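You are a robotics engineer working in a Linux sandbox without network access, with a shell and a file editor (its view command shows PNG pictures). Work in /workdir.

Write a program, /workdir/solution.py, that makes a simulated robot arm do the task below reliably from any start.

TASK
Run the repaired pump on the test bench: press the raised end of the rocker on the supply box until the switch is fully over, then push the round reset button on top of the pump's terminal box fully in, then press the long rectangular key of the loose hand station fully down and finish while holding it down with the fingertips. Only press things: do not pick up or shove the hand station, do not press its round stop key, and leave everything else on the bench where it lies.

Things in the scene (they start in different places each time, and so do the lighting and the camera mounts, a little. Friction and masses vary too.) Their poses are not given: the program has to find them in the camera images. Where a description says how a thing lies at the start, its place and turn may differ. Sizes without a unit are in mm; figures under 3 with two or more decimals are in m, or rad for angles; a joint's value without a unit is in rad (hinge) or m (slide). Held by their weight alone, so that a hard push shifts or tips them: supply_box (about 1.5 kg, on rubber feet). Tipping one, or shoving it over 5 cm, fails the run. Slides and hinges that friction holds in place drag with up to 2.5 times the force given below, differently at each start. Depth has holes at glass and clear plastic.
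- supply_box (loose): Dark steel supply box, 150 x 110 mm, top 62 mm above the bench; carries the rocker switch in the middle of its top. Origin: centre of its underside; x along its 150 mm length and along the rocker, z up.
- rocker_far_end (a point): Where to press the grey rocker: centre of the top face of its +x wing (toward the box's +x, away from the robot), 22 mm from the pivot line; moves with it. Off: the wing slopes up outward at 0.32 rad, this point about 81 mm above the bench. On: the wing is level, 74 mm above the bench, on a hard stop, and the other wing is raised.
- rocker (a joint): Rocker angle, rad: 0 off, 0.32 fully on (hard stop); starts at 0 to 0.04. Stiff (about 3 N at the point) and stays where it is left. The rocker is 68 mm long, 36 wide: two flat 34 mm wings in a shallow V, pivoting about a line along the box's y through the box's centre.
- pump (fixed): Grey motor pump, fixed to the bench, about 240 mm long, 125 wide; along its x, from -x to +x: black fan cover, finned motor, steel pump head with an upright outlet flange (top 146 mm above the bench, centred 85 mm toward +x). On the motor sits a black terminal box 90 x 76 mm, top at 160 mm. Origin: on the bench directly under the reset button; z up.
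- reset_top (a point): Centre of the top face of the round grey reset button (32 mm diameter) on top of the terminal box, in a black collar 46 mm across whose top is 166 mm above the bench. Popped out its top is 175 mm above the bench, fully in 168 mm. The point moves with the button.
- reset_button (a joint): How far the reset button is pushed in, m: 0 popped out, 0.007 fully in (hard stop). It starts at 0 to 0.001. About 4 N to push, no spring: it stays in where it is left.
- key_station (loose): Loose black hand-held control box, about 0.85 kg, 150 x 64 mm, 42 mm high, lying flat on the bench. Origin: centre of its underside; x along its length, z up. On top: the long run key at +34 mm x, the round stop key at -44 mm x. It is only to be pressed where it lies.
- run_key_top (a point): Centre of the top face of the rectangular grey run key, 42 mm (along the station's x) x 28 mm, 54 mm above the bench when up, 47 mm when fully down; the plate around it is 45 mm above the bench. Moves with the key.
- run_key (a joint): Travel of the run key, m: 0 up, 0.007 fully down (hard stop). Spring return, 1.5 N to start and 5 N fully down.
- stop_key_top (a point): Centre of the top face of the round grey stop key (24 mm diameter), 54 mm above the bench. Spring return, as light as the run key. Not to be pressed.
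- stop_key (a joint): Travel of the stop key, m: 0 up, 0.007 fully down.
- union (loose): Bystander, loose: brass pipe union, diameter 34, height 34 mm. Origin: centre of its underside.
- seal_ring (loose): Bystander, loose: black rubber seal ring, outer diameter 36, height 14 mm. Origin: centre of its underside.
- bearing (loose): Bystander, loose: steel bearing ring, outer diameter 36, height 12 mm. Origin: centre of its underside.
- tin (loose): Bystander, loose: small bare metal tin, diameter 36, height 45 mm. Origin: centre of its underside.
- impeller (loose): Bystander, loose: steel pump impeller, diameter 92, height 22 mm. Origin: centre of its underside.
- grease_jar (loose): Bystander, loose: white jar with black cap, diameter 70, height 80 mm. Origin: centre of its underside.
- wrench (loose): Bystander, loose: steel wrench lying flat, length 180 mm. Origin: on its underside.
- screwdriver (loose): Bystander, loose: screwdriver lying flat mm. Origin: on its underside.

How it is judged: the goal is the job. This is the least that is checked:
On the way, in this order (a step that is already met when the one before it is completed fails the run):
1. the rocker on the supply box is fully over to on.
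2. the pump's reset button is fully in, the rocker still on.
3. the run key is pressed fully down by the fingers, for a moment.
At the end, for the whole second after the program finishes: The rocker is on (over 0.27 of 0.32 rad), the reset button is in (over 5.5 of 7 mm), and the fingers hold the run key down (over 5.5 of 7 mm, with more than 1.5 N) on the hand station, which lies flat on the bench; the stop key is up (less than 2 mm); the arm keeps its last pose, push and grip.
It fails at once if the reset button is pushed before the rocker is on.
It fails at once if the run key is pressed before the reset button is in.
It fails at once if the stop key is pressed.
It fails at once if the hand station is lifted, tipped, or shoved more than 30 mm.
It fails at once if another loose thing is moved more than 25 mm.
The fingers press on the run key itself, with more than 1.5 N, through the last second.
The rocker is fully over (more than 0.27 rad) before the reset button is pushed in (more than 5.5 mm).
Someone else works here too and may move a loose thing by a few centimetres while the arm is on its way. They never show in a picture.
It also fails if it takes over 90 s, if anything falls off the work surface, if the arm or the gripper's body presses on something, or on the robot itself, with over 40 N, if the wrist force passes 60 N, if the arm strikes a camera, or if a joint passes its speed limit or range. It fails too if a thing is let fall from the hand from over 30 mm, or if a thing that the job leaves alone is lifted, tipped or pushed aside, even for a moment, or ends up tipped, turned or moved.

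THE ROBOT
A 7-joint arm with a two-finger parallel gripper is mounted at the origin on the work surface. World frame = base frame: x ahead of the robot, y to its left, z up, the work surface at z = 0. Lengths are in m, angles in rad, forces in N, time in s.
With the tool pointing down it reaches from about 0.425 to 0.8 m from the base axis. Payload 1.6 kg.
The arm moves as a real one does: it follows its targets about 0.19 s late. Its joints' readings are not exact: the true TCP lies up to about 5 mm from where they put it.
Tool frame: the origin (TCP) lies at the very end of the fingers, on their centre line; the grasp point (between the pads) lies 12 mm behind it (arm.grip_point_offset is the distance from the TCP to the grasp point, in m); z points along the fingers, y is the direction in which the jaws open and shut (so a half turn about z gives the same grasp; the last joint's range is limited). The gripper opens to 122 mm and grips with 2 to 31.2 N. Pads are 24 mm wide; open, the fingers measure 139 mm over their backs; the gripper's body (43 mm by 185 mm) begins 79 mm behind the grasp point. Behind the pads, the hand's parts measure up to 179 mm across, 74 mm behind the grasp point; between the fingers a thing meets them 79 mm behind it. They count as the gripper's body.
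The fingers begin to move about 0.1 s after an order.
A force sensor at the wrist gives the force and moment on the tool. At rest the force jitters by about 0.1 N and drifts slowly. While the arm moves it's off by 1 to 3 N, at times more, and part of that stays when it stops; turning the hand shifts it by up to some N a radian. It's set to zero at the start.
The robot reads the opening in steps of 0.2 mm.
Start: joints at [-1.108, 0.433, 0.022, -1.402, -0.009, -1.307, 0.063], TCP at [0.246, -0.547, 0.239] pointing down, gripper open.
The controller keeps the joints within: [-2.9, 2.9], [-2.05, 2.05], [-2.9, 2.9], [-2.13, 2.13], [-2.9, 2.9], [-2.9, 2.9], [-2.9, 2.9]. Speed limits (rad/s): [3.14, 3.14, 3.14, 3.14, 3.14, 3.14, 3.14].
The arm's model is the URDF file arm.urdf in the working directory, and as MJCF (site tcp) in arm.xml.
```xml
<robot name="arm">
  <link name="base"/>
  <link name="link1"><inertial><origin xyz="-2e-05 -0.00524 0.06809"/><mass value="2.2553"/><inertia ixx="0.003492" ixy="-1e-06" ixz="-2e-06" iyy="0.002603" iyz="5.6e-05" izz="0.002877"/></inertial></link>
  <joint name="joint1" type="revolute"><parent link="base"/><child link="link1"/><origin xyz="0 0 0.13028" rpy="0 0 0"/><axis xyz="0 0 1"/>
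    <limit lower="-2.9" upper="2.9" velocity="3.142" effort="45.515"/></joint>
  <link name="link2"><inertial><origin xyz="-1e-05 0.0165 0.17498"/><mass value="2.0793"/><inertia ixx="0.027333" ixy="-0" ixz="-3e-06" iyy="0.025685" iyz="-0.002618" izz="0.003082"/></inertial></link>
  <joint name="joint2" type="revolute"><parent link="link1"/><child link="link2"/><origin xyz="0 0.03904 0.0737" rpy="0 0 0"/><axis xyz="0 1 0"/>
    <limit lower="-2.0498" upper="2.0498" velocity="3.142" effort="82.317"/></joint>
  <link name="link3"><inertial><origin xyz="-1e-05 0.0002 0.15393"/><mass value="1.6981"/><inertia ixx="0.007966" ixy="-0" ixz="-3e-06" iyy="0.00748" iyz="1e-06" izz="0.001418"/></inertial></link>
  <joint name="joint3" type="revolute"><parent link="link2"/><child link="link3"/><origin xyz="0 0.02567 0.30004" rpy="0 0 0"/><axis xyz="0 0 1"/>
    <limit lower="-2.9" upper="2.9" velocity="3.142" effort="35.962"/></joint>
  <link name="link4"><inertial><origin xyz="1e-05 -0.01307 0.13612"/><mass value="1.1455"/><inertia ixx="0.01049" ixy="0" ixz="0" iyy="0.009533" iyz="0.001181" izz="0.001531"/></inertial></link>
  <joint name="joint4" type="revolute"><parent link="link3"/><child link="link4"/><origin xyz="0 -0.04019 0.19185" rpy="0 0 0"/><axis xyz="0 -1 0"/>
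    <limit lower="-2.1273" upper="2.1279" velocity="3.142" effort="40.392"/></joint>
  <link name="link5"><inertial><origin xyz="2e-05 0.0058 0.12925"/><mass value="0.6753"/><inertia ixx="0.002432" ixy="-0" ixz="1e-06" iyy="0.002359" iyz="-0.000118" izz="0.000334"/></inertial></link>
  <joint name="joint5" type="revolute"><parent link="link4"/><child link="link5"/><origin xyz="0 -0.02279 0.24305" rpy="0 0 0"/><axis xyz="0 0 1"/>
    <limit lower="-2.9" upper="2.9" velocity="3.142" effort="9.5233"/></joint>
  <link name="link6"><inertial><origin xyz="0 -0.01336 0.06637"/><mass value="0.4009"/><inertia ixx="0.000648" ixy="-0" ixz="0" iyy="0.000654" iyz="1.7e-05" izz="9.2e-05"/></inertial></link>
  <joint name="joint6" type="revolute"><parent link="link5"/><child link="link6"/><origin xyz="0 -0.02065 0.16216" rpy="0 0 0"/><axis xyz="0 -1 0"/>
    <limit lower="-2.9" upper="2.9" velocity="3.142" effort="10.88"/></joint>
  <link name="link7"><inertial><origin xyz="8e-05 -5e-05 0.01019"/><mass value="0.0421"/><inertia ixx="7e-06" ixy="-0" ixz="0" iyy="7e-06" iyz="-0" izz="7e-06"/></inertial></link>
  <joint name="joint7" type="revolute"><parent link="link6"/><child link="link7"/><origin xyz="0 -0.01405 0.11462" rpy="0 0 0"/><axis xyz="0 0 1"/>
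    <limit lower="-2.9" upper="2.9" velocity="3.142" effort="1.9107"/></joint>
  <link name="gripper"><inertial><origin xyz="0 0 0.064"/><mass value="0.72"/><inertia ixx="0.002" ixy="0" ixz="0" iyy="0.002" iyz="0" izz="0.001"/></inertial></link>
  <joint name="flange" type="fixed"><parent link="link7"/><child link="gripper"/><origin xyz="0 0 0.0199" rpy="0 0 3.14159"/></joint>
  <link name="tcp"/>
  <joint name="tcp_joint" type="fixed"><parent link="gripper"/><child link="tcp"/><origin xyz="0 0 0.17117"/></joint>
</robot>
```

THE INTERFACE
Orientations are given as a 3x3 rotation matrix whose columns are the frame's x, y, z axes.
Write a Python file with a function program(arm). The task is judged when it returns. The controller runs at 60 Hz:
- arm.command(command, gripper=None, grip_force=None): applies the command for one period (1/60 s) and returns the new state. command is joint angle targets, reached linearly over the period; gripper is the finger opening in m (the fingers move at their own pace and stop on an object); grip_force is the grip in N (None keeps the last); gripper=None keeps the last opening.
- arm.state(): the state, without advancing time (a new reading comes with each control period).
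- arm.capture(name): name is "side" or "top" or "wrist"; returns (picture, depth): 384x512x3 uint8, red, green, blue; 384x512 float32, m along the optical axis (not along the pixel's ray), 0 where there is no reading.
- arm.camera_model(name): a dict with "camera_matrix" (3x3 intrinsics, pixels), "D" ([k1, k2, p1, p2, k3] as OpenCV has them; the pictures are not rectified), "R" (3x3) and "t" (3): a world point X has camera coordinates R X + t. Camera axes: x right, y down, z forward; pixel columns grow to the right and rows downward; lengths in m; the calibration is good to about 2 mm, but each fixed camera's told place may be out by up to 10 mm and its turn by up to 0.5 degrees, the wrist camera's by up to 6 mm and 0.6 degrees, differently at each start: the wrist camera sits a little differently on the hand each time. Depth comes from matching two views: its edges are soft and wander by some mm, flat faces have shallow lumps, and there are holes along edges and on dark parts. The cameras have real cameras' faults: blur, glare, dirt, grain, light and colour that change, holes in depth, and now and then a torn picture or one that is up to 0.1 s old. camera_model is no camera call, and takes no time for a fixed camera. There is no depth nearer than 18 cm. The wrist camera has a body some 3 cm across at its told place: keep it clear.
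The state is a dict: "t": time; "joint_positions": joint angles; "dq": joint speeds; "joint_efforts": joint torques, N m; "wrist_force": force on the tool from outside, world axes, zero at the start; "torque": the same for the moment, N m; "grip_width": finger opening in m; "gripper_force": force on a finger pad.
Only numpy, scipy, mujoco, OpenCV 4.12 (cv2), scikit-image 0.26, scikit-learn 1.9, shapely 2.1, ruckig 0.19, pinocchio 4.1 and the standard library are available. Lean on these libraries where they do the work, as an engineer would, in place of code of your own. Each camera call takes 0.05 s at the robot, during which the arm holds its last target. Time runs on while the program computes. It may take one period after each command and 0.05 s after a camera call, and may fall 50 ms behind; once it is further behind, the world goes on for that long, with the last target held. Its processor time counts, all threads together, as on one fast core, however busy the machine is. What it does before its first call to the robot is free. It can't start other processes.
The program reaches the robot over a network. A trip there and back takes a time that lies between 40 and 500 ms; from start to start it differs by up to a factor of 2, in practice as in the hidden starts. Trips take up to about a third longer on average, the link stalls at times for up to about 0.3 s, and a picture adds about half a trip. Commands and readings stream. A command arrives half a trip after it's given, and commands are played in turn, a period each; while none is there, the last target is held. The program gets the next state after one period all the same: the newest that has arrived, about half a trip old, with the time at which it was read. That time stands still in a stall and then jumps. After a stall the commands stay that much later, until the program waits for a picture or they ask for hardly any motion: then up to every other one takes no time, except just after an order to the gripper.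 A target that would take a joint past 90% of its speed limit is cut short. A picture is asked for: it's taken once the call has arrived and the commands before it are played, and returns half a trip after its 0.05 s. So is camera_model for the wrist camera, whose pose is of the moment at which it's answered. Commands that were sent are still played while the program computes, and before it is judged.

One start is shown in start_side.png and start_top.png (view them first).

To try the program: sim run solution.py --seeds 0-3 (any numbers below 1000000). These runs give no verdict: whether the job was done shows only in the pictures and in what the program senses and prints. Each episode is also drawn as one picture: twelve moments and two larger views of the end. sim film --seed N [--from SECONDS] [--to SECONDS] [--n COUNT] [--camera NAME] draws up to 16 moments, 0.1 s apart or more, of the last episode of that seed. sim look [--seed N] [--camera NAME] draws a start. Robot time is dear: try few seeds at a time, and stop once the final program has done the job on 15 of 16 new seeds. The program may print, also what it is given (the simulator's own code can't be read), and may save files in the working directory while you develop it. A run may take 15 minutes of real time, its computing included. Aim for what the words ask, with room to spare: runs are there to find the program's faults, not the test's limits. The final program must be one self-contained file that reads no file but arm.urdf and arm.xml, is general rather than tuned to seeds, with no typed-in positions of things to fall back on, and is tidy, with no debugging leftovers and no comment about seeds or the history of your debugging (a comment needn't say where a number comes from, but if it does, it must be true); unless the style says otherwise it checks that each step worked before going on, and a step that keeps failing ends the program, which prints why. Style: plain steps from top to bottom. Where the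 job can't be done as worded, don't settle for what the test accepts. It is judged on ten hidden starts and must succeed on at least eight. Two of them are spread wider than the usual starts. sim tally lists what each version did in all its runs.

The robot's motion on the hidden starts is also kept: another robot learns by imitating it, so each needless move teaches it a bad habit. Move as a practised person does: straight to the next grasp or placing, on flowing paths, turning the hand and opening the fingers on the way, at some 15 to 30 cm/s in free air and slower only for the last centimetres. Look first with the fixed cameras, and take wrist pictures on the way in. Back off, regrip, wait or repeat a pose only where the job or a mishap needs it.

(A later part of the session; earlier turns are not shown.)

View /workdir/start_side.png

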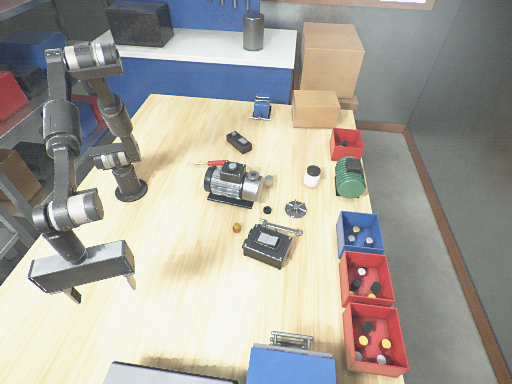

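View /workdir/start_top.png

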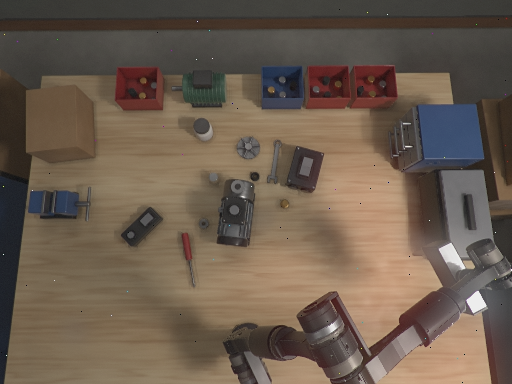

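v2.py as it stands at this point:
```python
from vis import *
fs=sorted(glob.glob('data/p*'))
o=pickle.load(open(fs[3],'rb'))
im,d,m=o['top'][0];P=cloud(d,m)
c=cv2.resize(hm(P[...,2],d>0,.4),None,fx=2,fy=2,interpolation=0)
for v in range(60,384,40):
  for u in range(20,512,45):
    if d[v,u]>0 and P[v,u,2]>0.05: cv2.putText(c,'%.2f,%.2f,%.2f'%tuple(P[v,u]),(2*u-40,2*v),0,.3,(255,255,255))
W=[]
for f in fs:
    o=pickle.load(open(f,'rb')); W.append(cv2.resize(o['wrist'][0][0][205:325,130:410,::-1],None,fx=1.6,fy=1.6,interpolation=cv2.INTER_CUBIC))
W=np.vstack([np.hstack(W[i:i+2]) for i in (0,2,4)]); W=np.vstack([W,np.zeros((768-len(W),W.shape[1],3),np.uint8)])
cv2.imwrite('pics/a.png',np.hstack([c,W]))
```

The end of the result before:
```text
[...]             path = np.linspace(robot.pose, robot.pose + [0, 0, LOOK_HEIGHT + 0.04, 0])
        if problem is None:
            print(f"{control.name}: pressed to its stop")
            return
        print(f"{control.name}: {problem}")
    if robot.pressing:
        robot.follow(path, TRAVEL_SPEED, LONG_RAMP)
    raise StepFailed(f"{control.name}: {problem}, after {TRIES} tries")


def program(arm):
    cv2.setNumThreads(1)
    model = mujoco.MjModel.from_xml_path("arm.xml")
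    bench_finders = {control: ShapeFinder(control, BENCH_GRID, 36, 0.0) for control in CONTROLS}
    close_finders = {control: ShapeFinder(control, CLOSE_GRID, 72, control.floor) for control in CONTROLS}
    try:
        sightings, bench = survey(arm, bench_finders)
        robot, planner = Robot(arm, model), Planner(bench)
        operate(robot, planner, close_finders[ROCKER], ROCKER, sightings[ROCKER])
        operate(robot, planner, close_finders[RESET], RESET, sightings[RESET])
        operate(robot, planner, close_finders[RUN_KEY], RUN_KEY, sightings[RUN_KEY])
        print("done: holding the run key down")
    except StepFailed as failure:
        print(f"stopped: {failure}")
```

```bash
cd /workdir; sim run solution.py --seeds 1000-1007
```

```text
seed 1000: ran (16.39 s, 0.31 s of it while the program computed)
  peaks (forces smoothed over 0.04 s; joint_speed as a share of its limit): {'wrist_N': 14.8, 'joint_speed': 0.18}
  printed:
    rocker: pressed to its stop
    reset button: pressed to its stop
    run key: pressed to its stop
    done: holding the run key down
seed 1001: ran (20.77 s, 0.41 s of it while the program computed)
  peaks (forces smoothed over 0.04 s; joint_speed as a share of its limit): {'wrist_N': 14.36, 'joint_speed': 0.22}
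  printed:
    rocker: pressed to its stop
    reset button: pressed to its stop
    run key: pressed to its stop
    done: holding the run key down
seed 1002: ran (17.82 s, 0.23 s of it while the program computed)
  peaks (forces smoothed over 0.04 s; joint_speed as a share of its limit): {'wrist_N': 16.06, 'joint_speed': 0.22}
  printed:
    rocker: pressed to its stop
    reset button: pressed to its stop
    run key: pressed to its stop
    done: holding the run key down
seed 1003: ran (19.75 s, 0.24 s of it while the program computed)
  peaks (forces smoothed over 0.04 s; joint_speed as a share of its limit): {'wrist_N': 14.67, 'joint_speed': 0.19}
  printed:
    rocker: pressed to its stop
    reset button: pressed to its stop
    run key: pressed to its stop
    done: holding the run key down
seed 1004: ran (21.59 s, 0.44 s of it while the program computed)
  peaks (forces smoothed over 0.04 s; joint_speed as a share of its limit): {'wrist_N': 15.15, 'joint_speed': 0.15}
  printed:
    rocker: pressed to its stop
    reset button: pressed to its stop
    run key: pressed to its stop
    done: holding the run key down
seed 1005: ran (18.32 s, 0.36 s of it while the program computed)
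  peaks (forces smoothed over 0.04 s; joint_speed as a share of its limit): {'wrist_N': 15.18, 'joint_speed': 0.14}
  printed:
    rocker: pressed to its stop
    reset button: pressed to its stop
    run key: pressed to its stop
    done: holding the run key down
seed 1006: ran (20.24 s, 0.17 s of it while the program computed)
  peaks (forces smoothed over 0.04 s; joint_speed as a share of its limit): {'wrist_N': 15.69, 'joint_speed': 0.16}
  printed:
    rocker: pressed to its stop
    reset button: pressed to its stop
    run key: pressed to its stop
    done: holding the run key down
seed 1007: ran (22.22 s, 0.25 s of it while the program computed)
  peaks (forces smoothed over 0.04 s; joint_speed as a share of its limit): {'wrist_N': 15.21, 'joint_speed': 0.15}
  printed:
    rocker: pressed to its stop
    reset button: pressed to its stop
    run key: pressed to its stop
    done: holding the run key down
seed 1000 drawn, picture: /workdir/pics/film_40_1000.png
seed 1001 drawn, picture: /workdir/pics/film_40_1001.png
seed 1002 drawn, picture: /workdir/pics/film_40_1002.png
seed 1003 drawn, picture: /workdir/pics/film_40_1003.png
seed 1004 drawn, picture: /workdir/pics/film_40_1004.png
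seed 1005 drawn, picture: /workdir/pics/film_40_1005.png
seed 1006 drawn, picture: /workdir/pics/film_40_1006.png
seed 1007 drawn, picture: /workdir/pics/film_40_1007.png
8 run
```

```bash
cd /workdir; sim run solution.py --seeds 1008-1015 | grep -v drawn; python - <<'E'
import cv2,glob,numpy as np
fs=sorted(glob.glob('pics/film_*_10[01][0-9].png'),key=lambda f:f[-8:])
T=[]
for f in fs:
    im=cv2.imread(f); w=cv2.resize(im[760:1060,170:470],(220,220),interpolation=cv2.INTER_AREA); t=cv2.resize(im[780:1020,740:1080],(260,220)); x=np.hstack([w,t]); cv2.putText(x,f[-8:-4],(2,14),0,.5,(0,255,255)); T.append(x)
cv2.imwrite('pics/a.png',np.vstack([np.hstack(T[i:i+4]) for i in range(0,16,4)]))
E
sim film --seed 1002 --from 2 --to 12 --n 16 --camera wrist; sim tally solution.py
```

View /workdir/pics/a.png

```text
seed 1008: ran (21.96 s, 0.23 s of it while the program computed)
  peaks (forces smoothed over 0.04 s; joint_speed as a share of its limit): {'wrist_N': 14.4, 'joint_speed': 0.18}
  printed:
    rocker: pressed to its stop
    reset button: pressed to its stop
    run key: pressed to its stop
    done: holding the run key down
seed 1009: ran (19.27 s, 0.32 s of it while the program computed)
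  peaks (forces smoothed over 0.04 s; joint_speed as a share of its limit): {'wrist_N': 16.06, 'joint_speed': 0.17}
  printed:
    rocker: pressed to its stop
    reset button: pressed to its stop
    run key: pressed to its stop
    done: holding the run key down
seed 1010: ran (19.26 s, 0.27 s of it while the program computed)
  peaks (forces smoothed over 0.04 s; joint_speed as a share of its limit): {'wrist_N': 14.54, 'joint_speed': 0.16}
  printed:
    rocker: pressed to its stop
    reset button: pressed to its stop
    run key: pressed to its stop
    done: holding the run key down
seed 1011: ran (20.72 s, 0.47 s of it while the program computed)
  peaks (forces smoothed over 0.04 s; joint_speed as a share of its limit): {'wrist_N': 14.06, 'joint_speed': 0.15}
  printed:
    rocker: pressed to its stop
    reset button: pressed to its stop
    run key: pressed to its stop
    done: holding the run key down
seed 1012: ran (18.79 s, 0.28 s of it while the program computed)
  peaks (forces smoothed over 0.04 s; joint_speed as a share of its limit): {'wrist_N': 15.05, 'joint_speed': 0.17}
  printed:
    rocker: pressed to its stop
    reset button: pressed to its stop
    run key: pressed to its stop
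    done: holding the run key down
seed 1013: ran (19.33 s, 0.38 s of it while the program computed)
  peaks (forces smoothed over 0.04 s; joint_speed as a share of its limit): {'wrist_N': 14.75, 'joint_speed': 0.2}
  printed:
    rocker: pressed to its stop
    reset button: pressed to its stop
    run key: pressed to its stop
    done: holding the run key down
seed 1014: ran (20.93 s, 0.23 s of it while the program computed)
  peaks (forces smoothed over 0.04 s; joint_speed as a share of its limit): {'wrist_N': 16.28, 'joint_speed': 0.14}
  printed:
    rocker: pressed to its stop
    reset button: pressed to its stop
    run key: pressed to its stop
    done: holding the run key down
seed 1015: ran (19.07 s, 0.17 s of it while the program computed)
  peaks (forces smoothed over 0.04 s; joint_speed as a share of its limit): {'wrist_N': 14.89, 'joint_speed': 0.15}
  printed:
    rocker: pressed to its stop
    reset button: pressed to its stop
    run key: pressed to its stop
    done: holding the run key down
8 run
picture: /workdir/pics/part_0_1002.png
version 1, probe.py: 6 runs, on seeds 0-5; peak wrist force 1 N, highest fall 0 mm, largest shift of a thing to be left alone 0 mm
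version 2, dev.py: 3 runs, on seeds 0-2; peak wrist force 25 N, highest fall 0 mm, largest shift of a thing to be left alone 0 mm
version 3, dev.py: 4 runs, on seeds 1,6-8; peak wrist force 22 N, highest fall 0 mm, largest shift of a thing to be left alone 0 mm
version 4, dev_inj.py: 2 runs, on seeds 9-10; peak wrist force 20 N, highest fall 0 mm, largest shift of a thing to be left alone 0 mm
version 5, dev.py: 4 runs, on seeds 11-14; peak wrist force 16 N, highest fall 0 mm, largest shift of a thing to be left alone 0 mm
version 6, dev.py: 4 runs, on seeds 14-17; peak wrist force 16 N, highest fall 0 mm, largest shift of a thing to be left alone 0 mm
version 7, dev.py: 4 runs, on seeds 18-21; peak wrist force 18 N, highest fall 0 mm, largest shift of a thing to be left alone 0 mm
version 8, dev.py: 4 runs, on seeds 22-25; peak wrist force 17 N, highest fall 0 mm, largest shift of a thing to be left alone 0 mm
version 9, dev_inj.py: 1 runs, on seeds 26; peak wrist force 15 N, highest fall 0 mm, largest shift of a thing to be left alone 0 mm
version 10, solution.py as it stands: 16 runs, on seeds 1000-1015; peak wrist force 16 N, highest fall 0 mm, largest shift of a thing to be left alone 0 mm
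```

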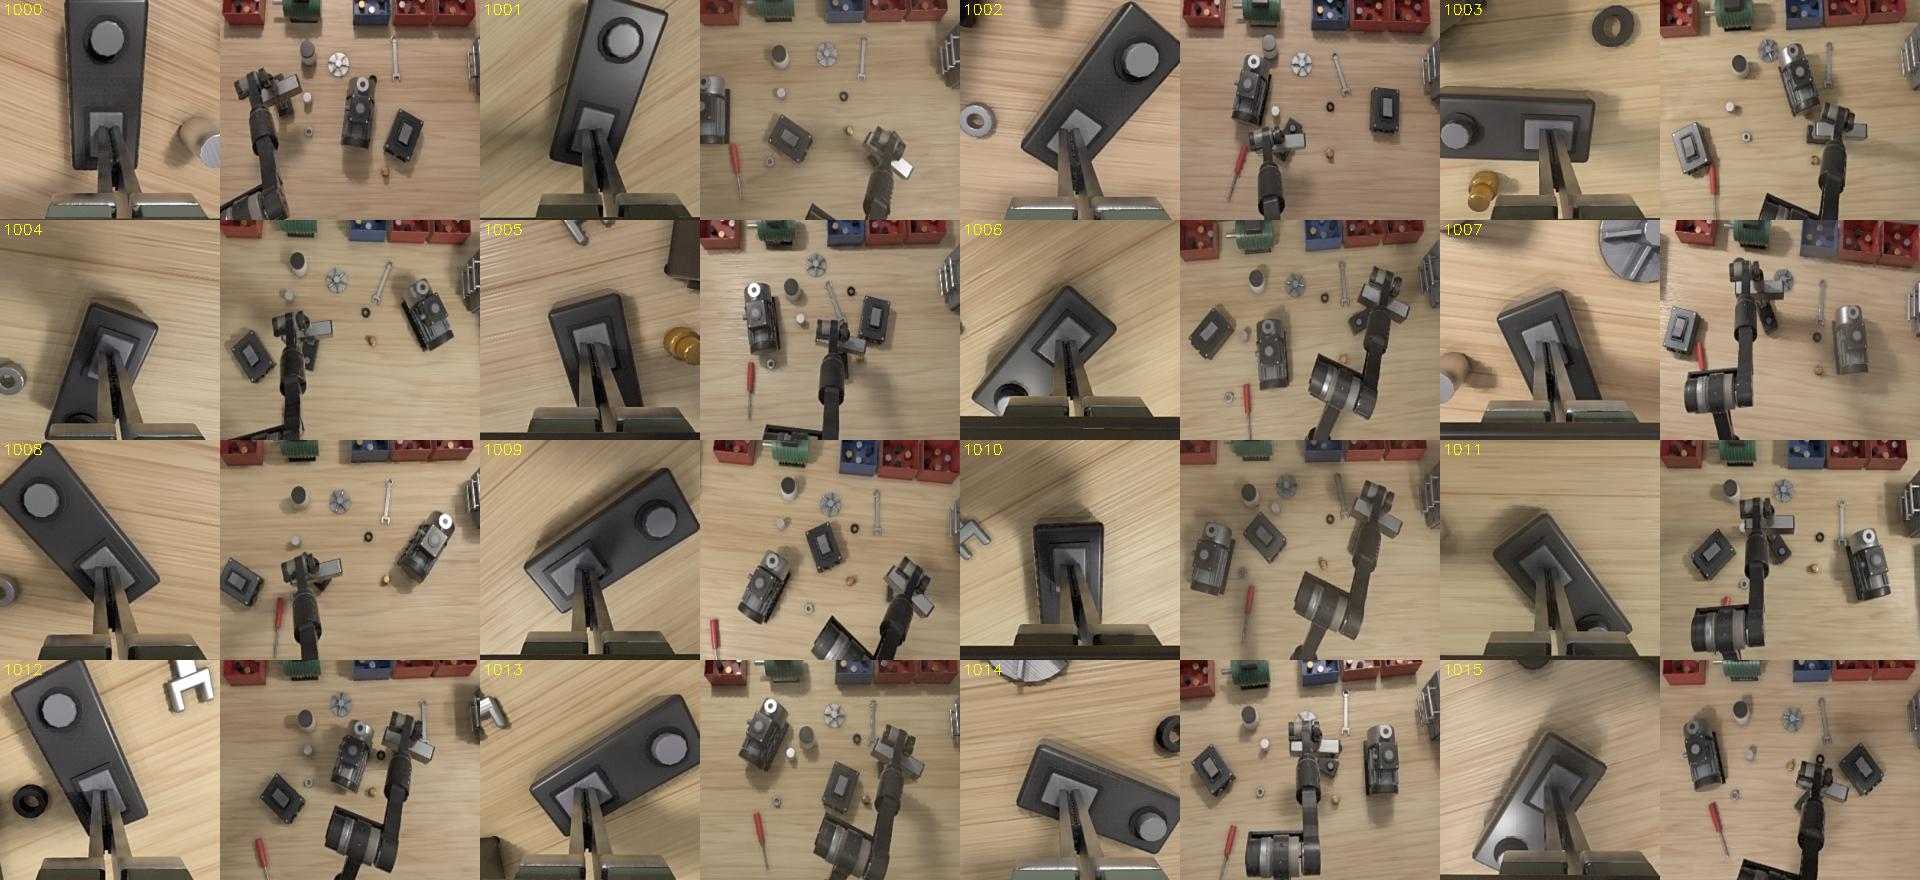

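View /workdir/pics/part_0_1002.png

```bash
cd /workdir; mkdir -p dev_files; mv v*.py percep.py probe.py wrap.py inj.py dev.py dev_inj.py logs data dev_files/; rm -rf __pycache__; ls
```

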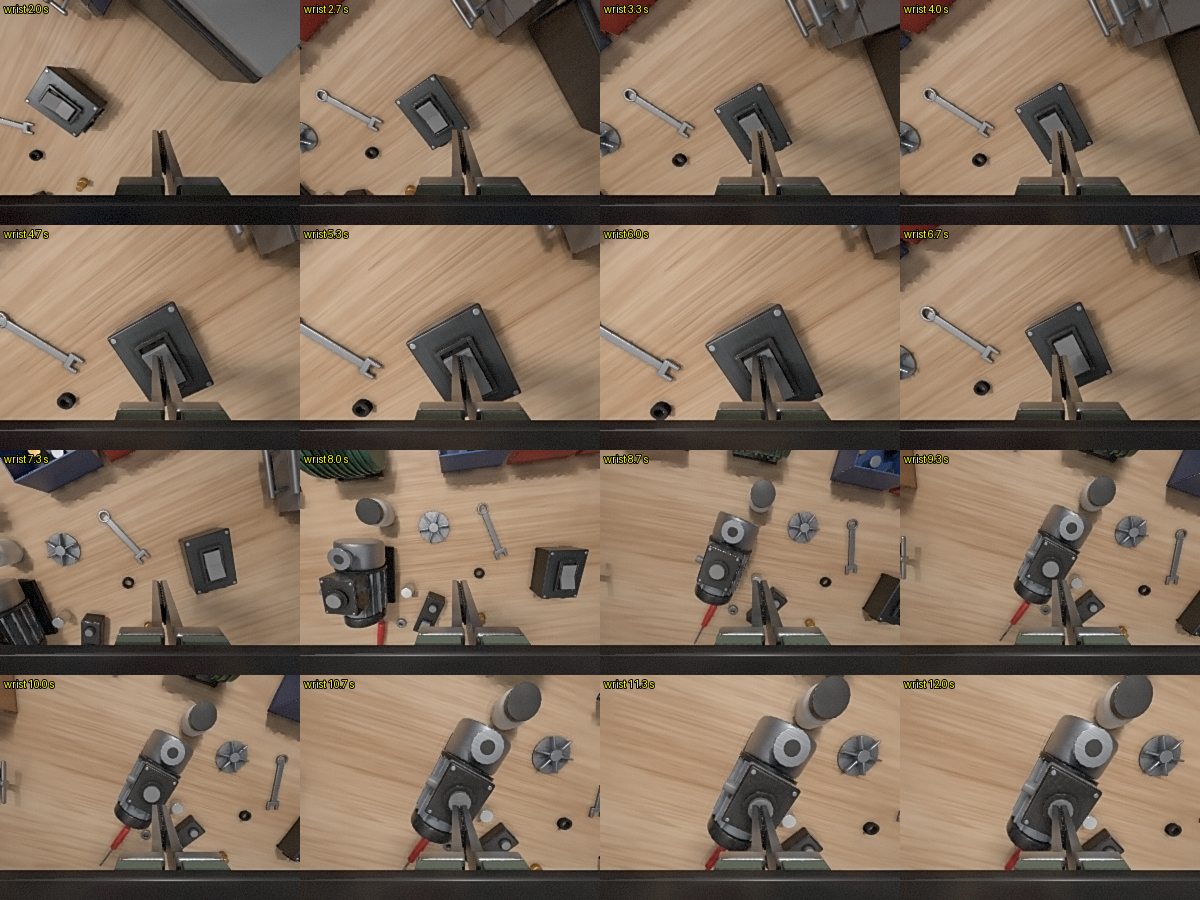

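```text
arm.urdf
arm.xml
dev_files
pics
solution.py
start_side.png
start_top.png
```

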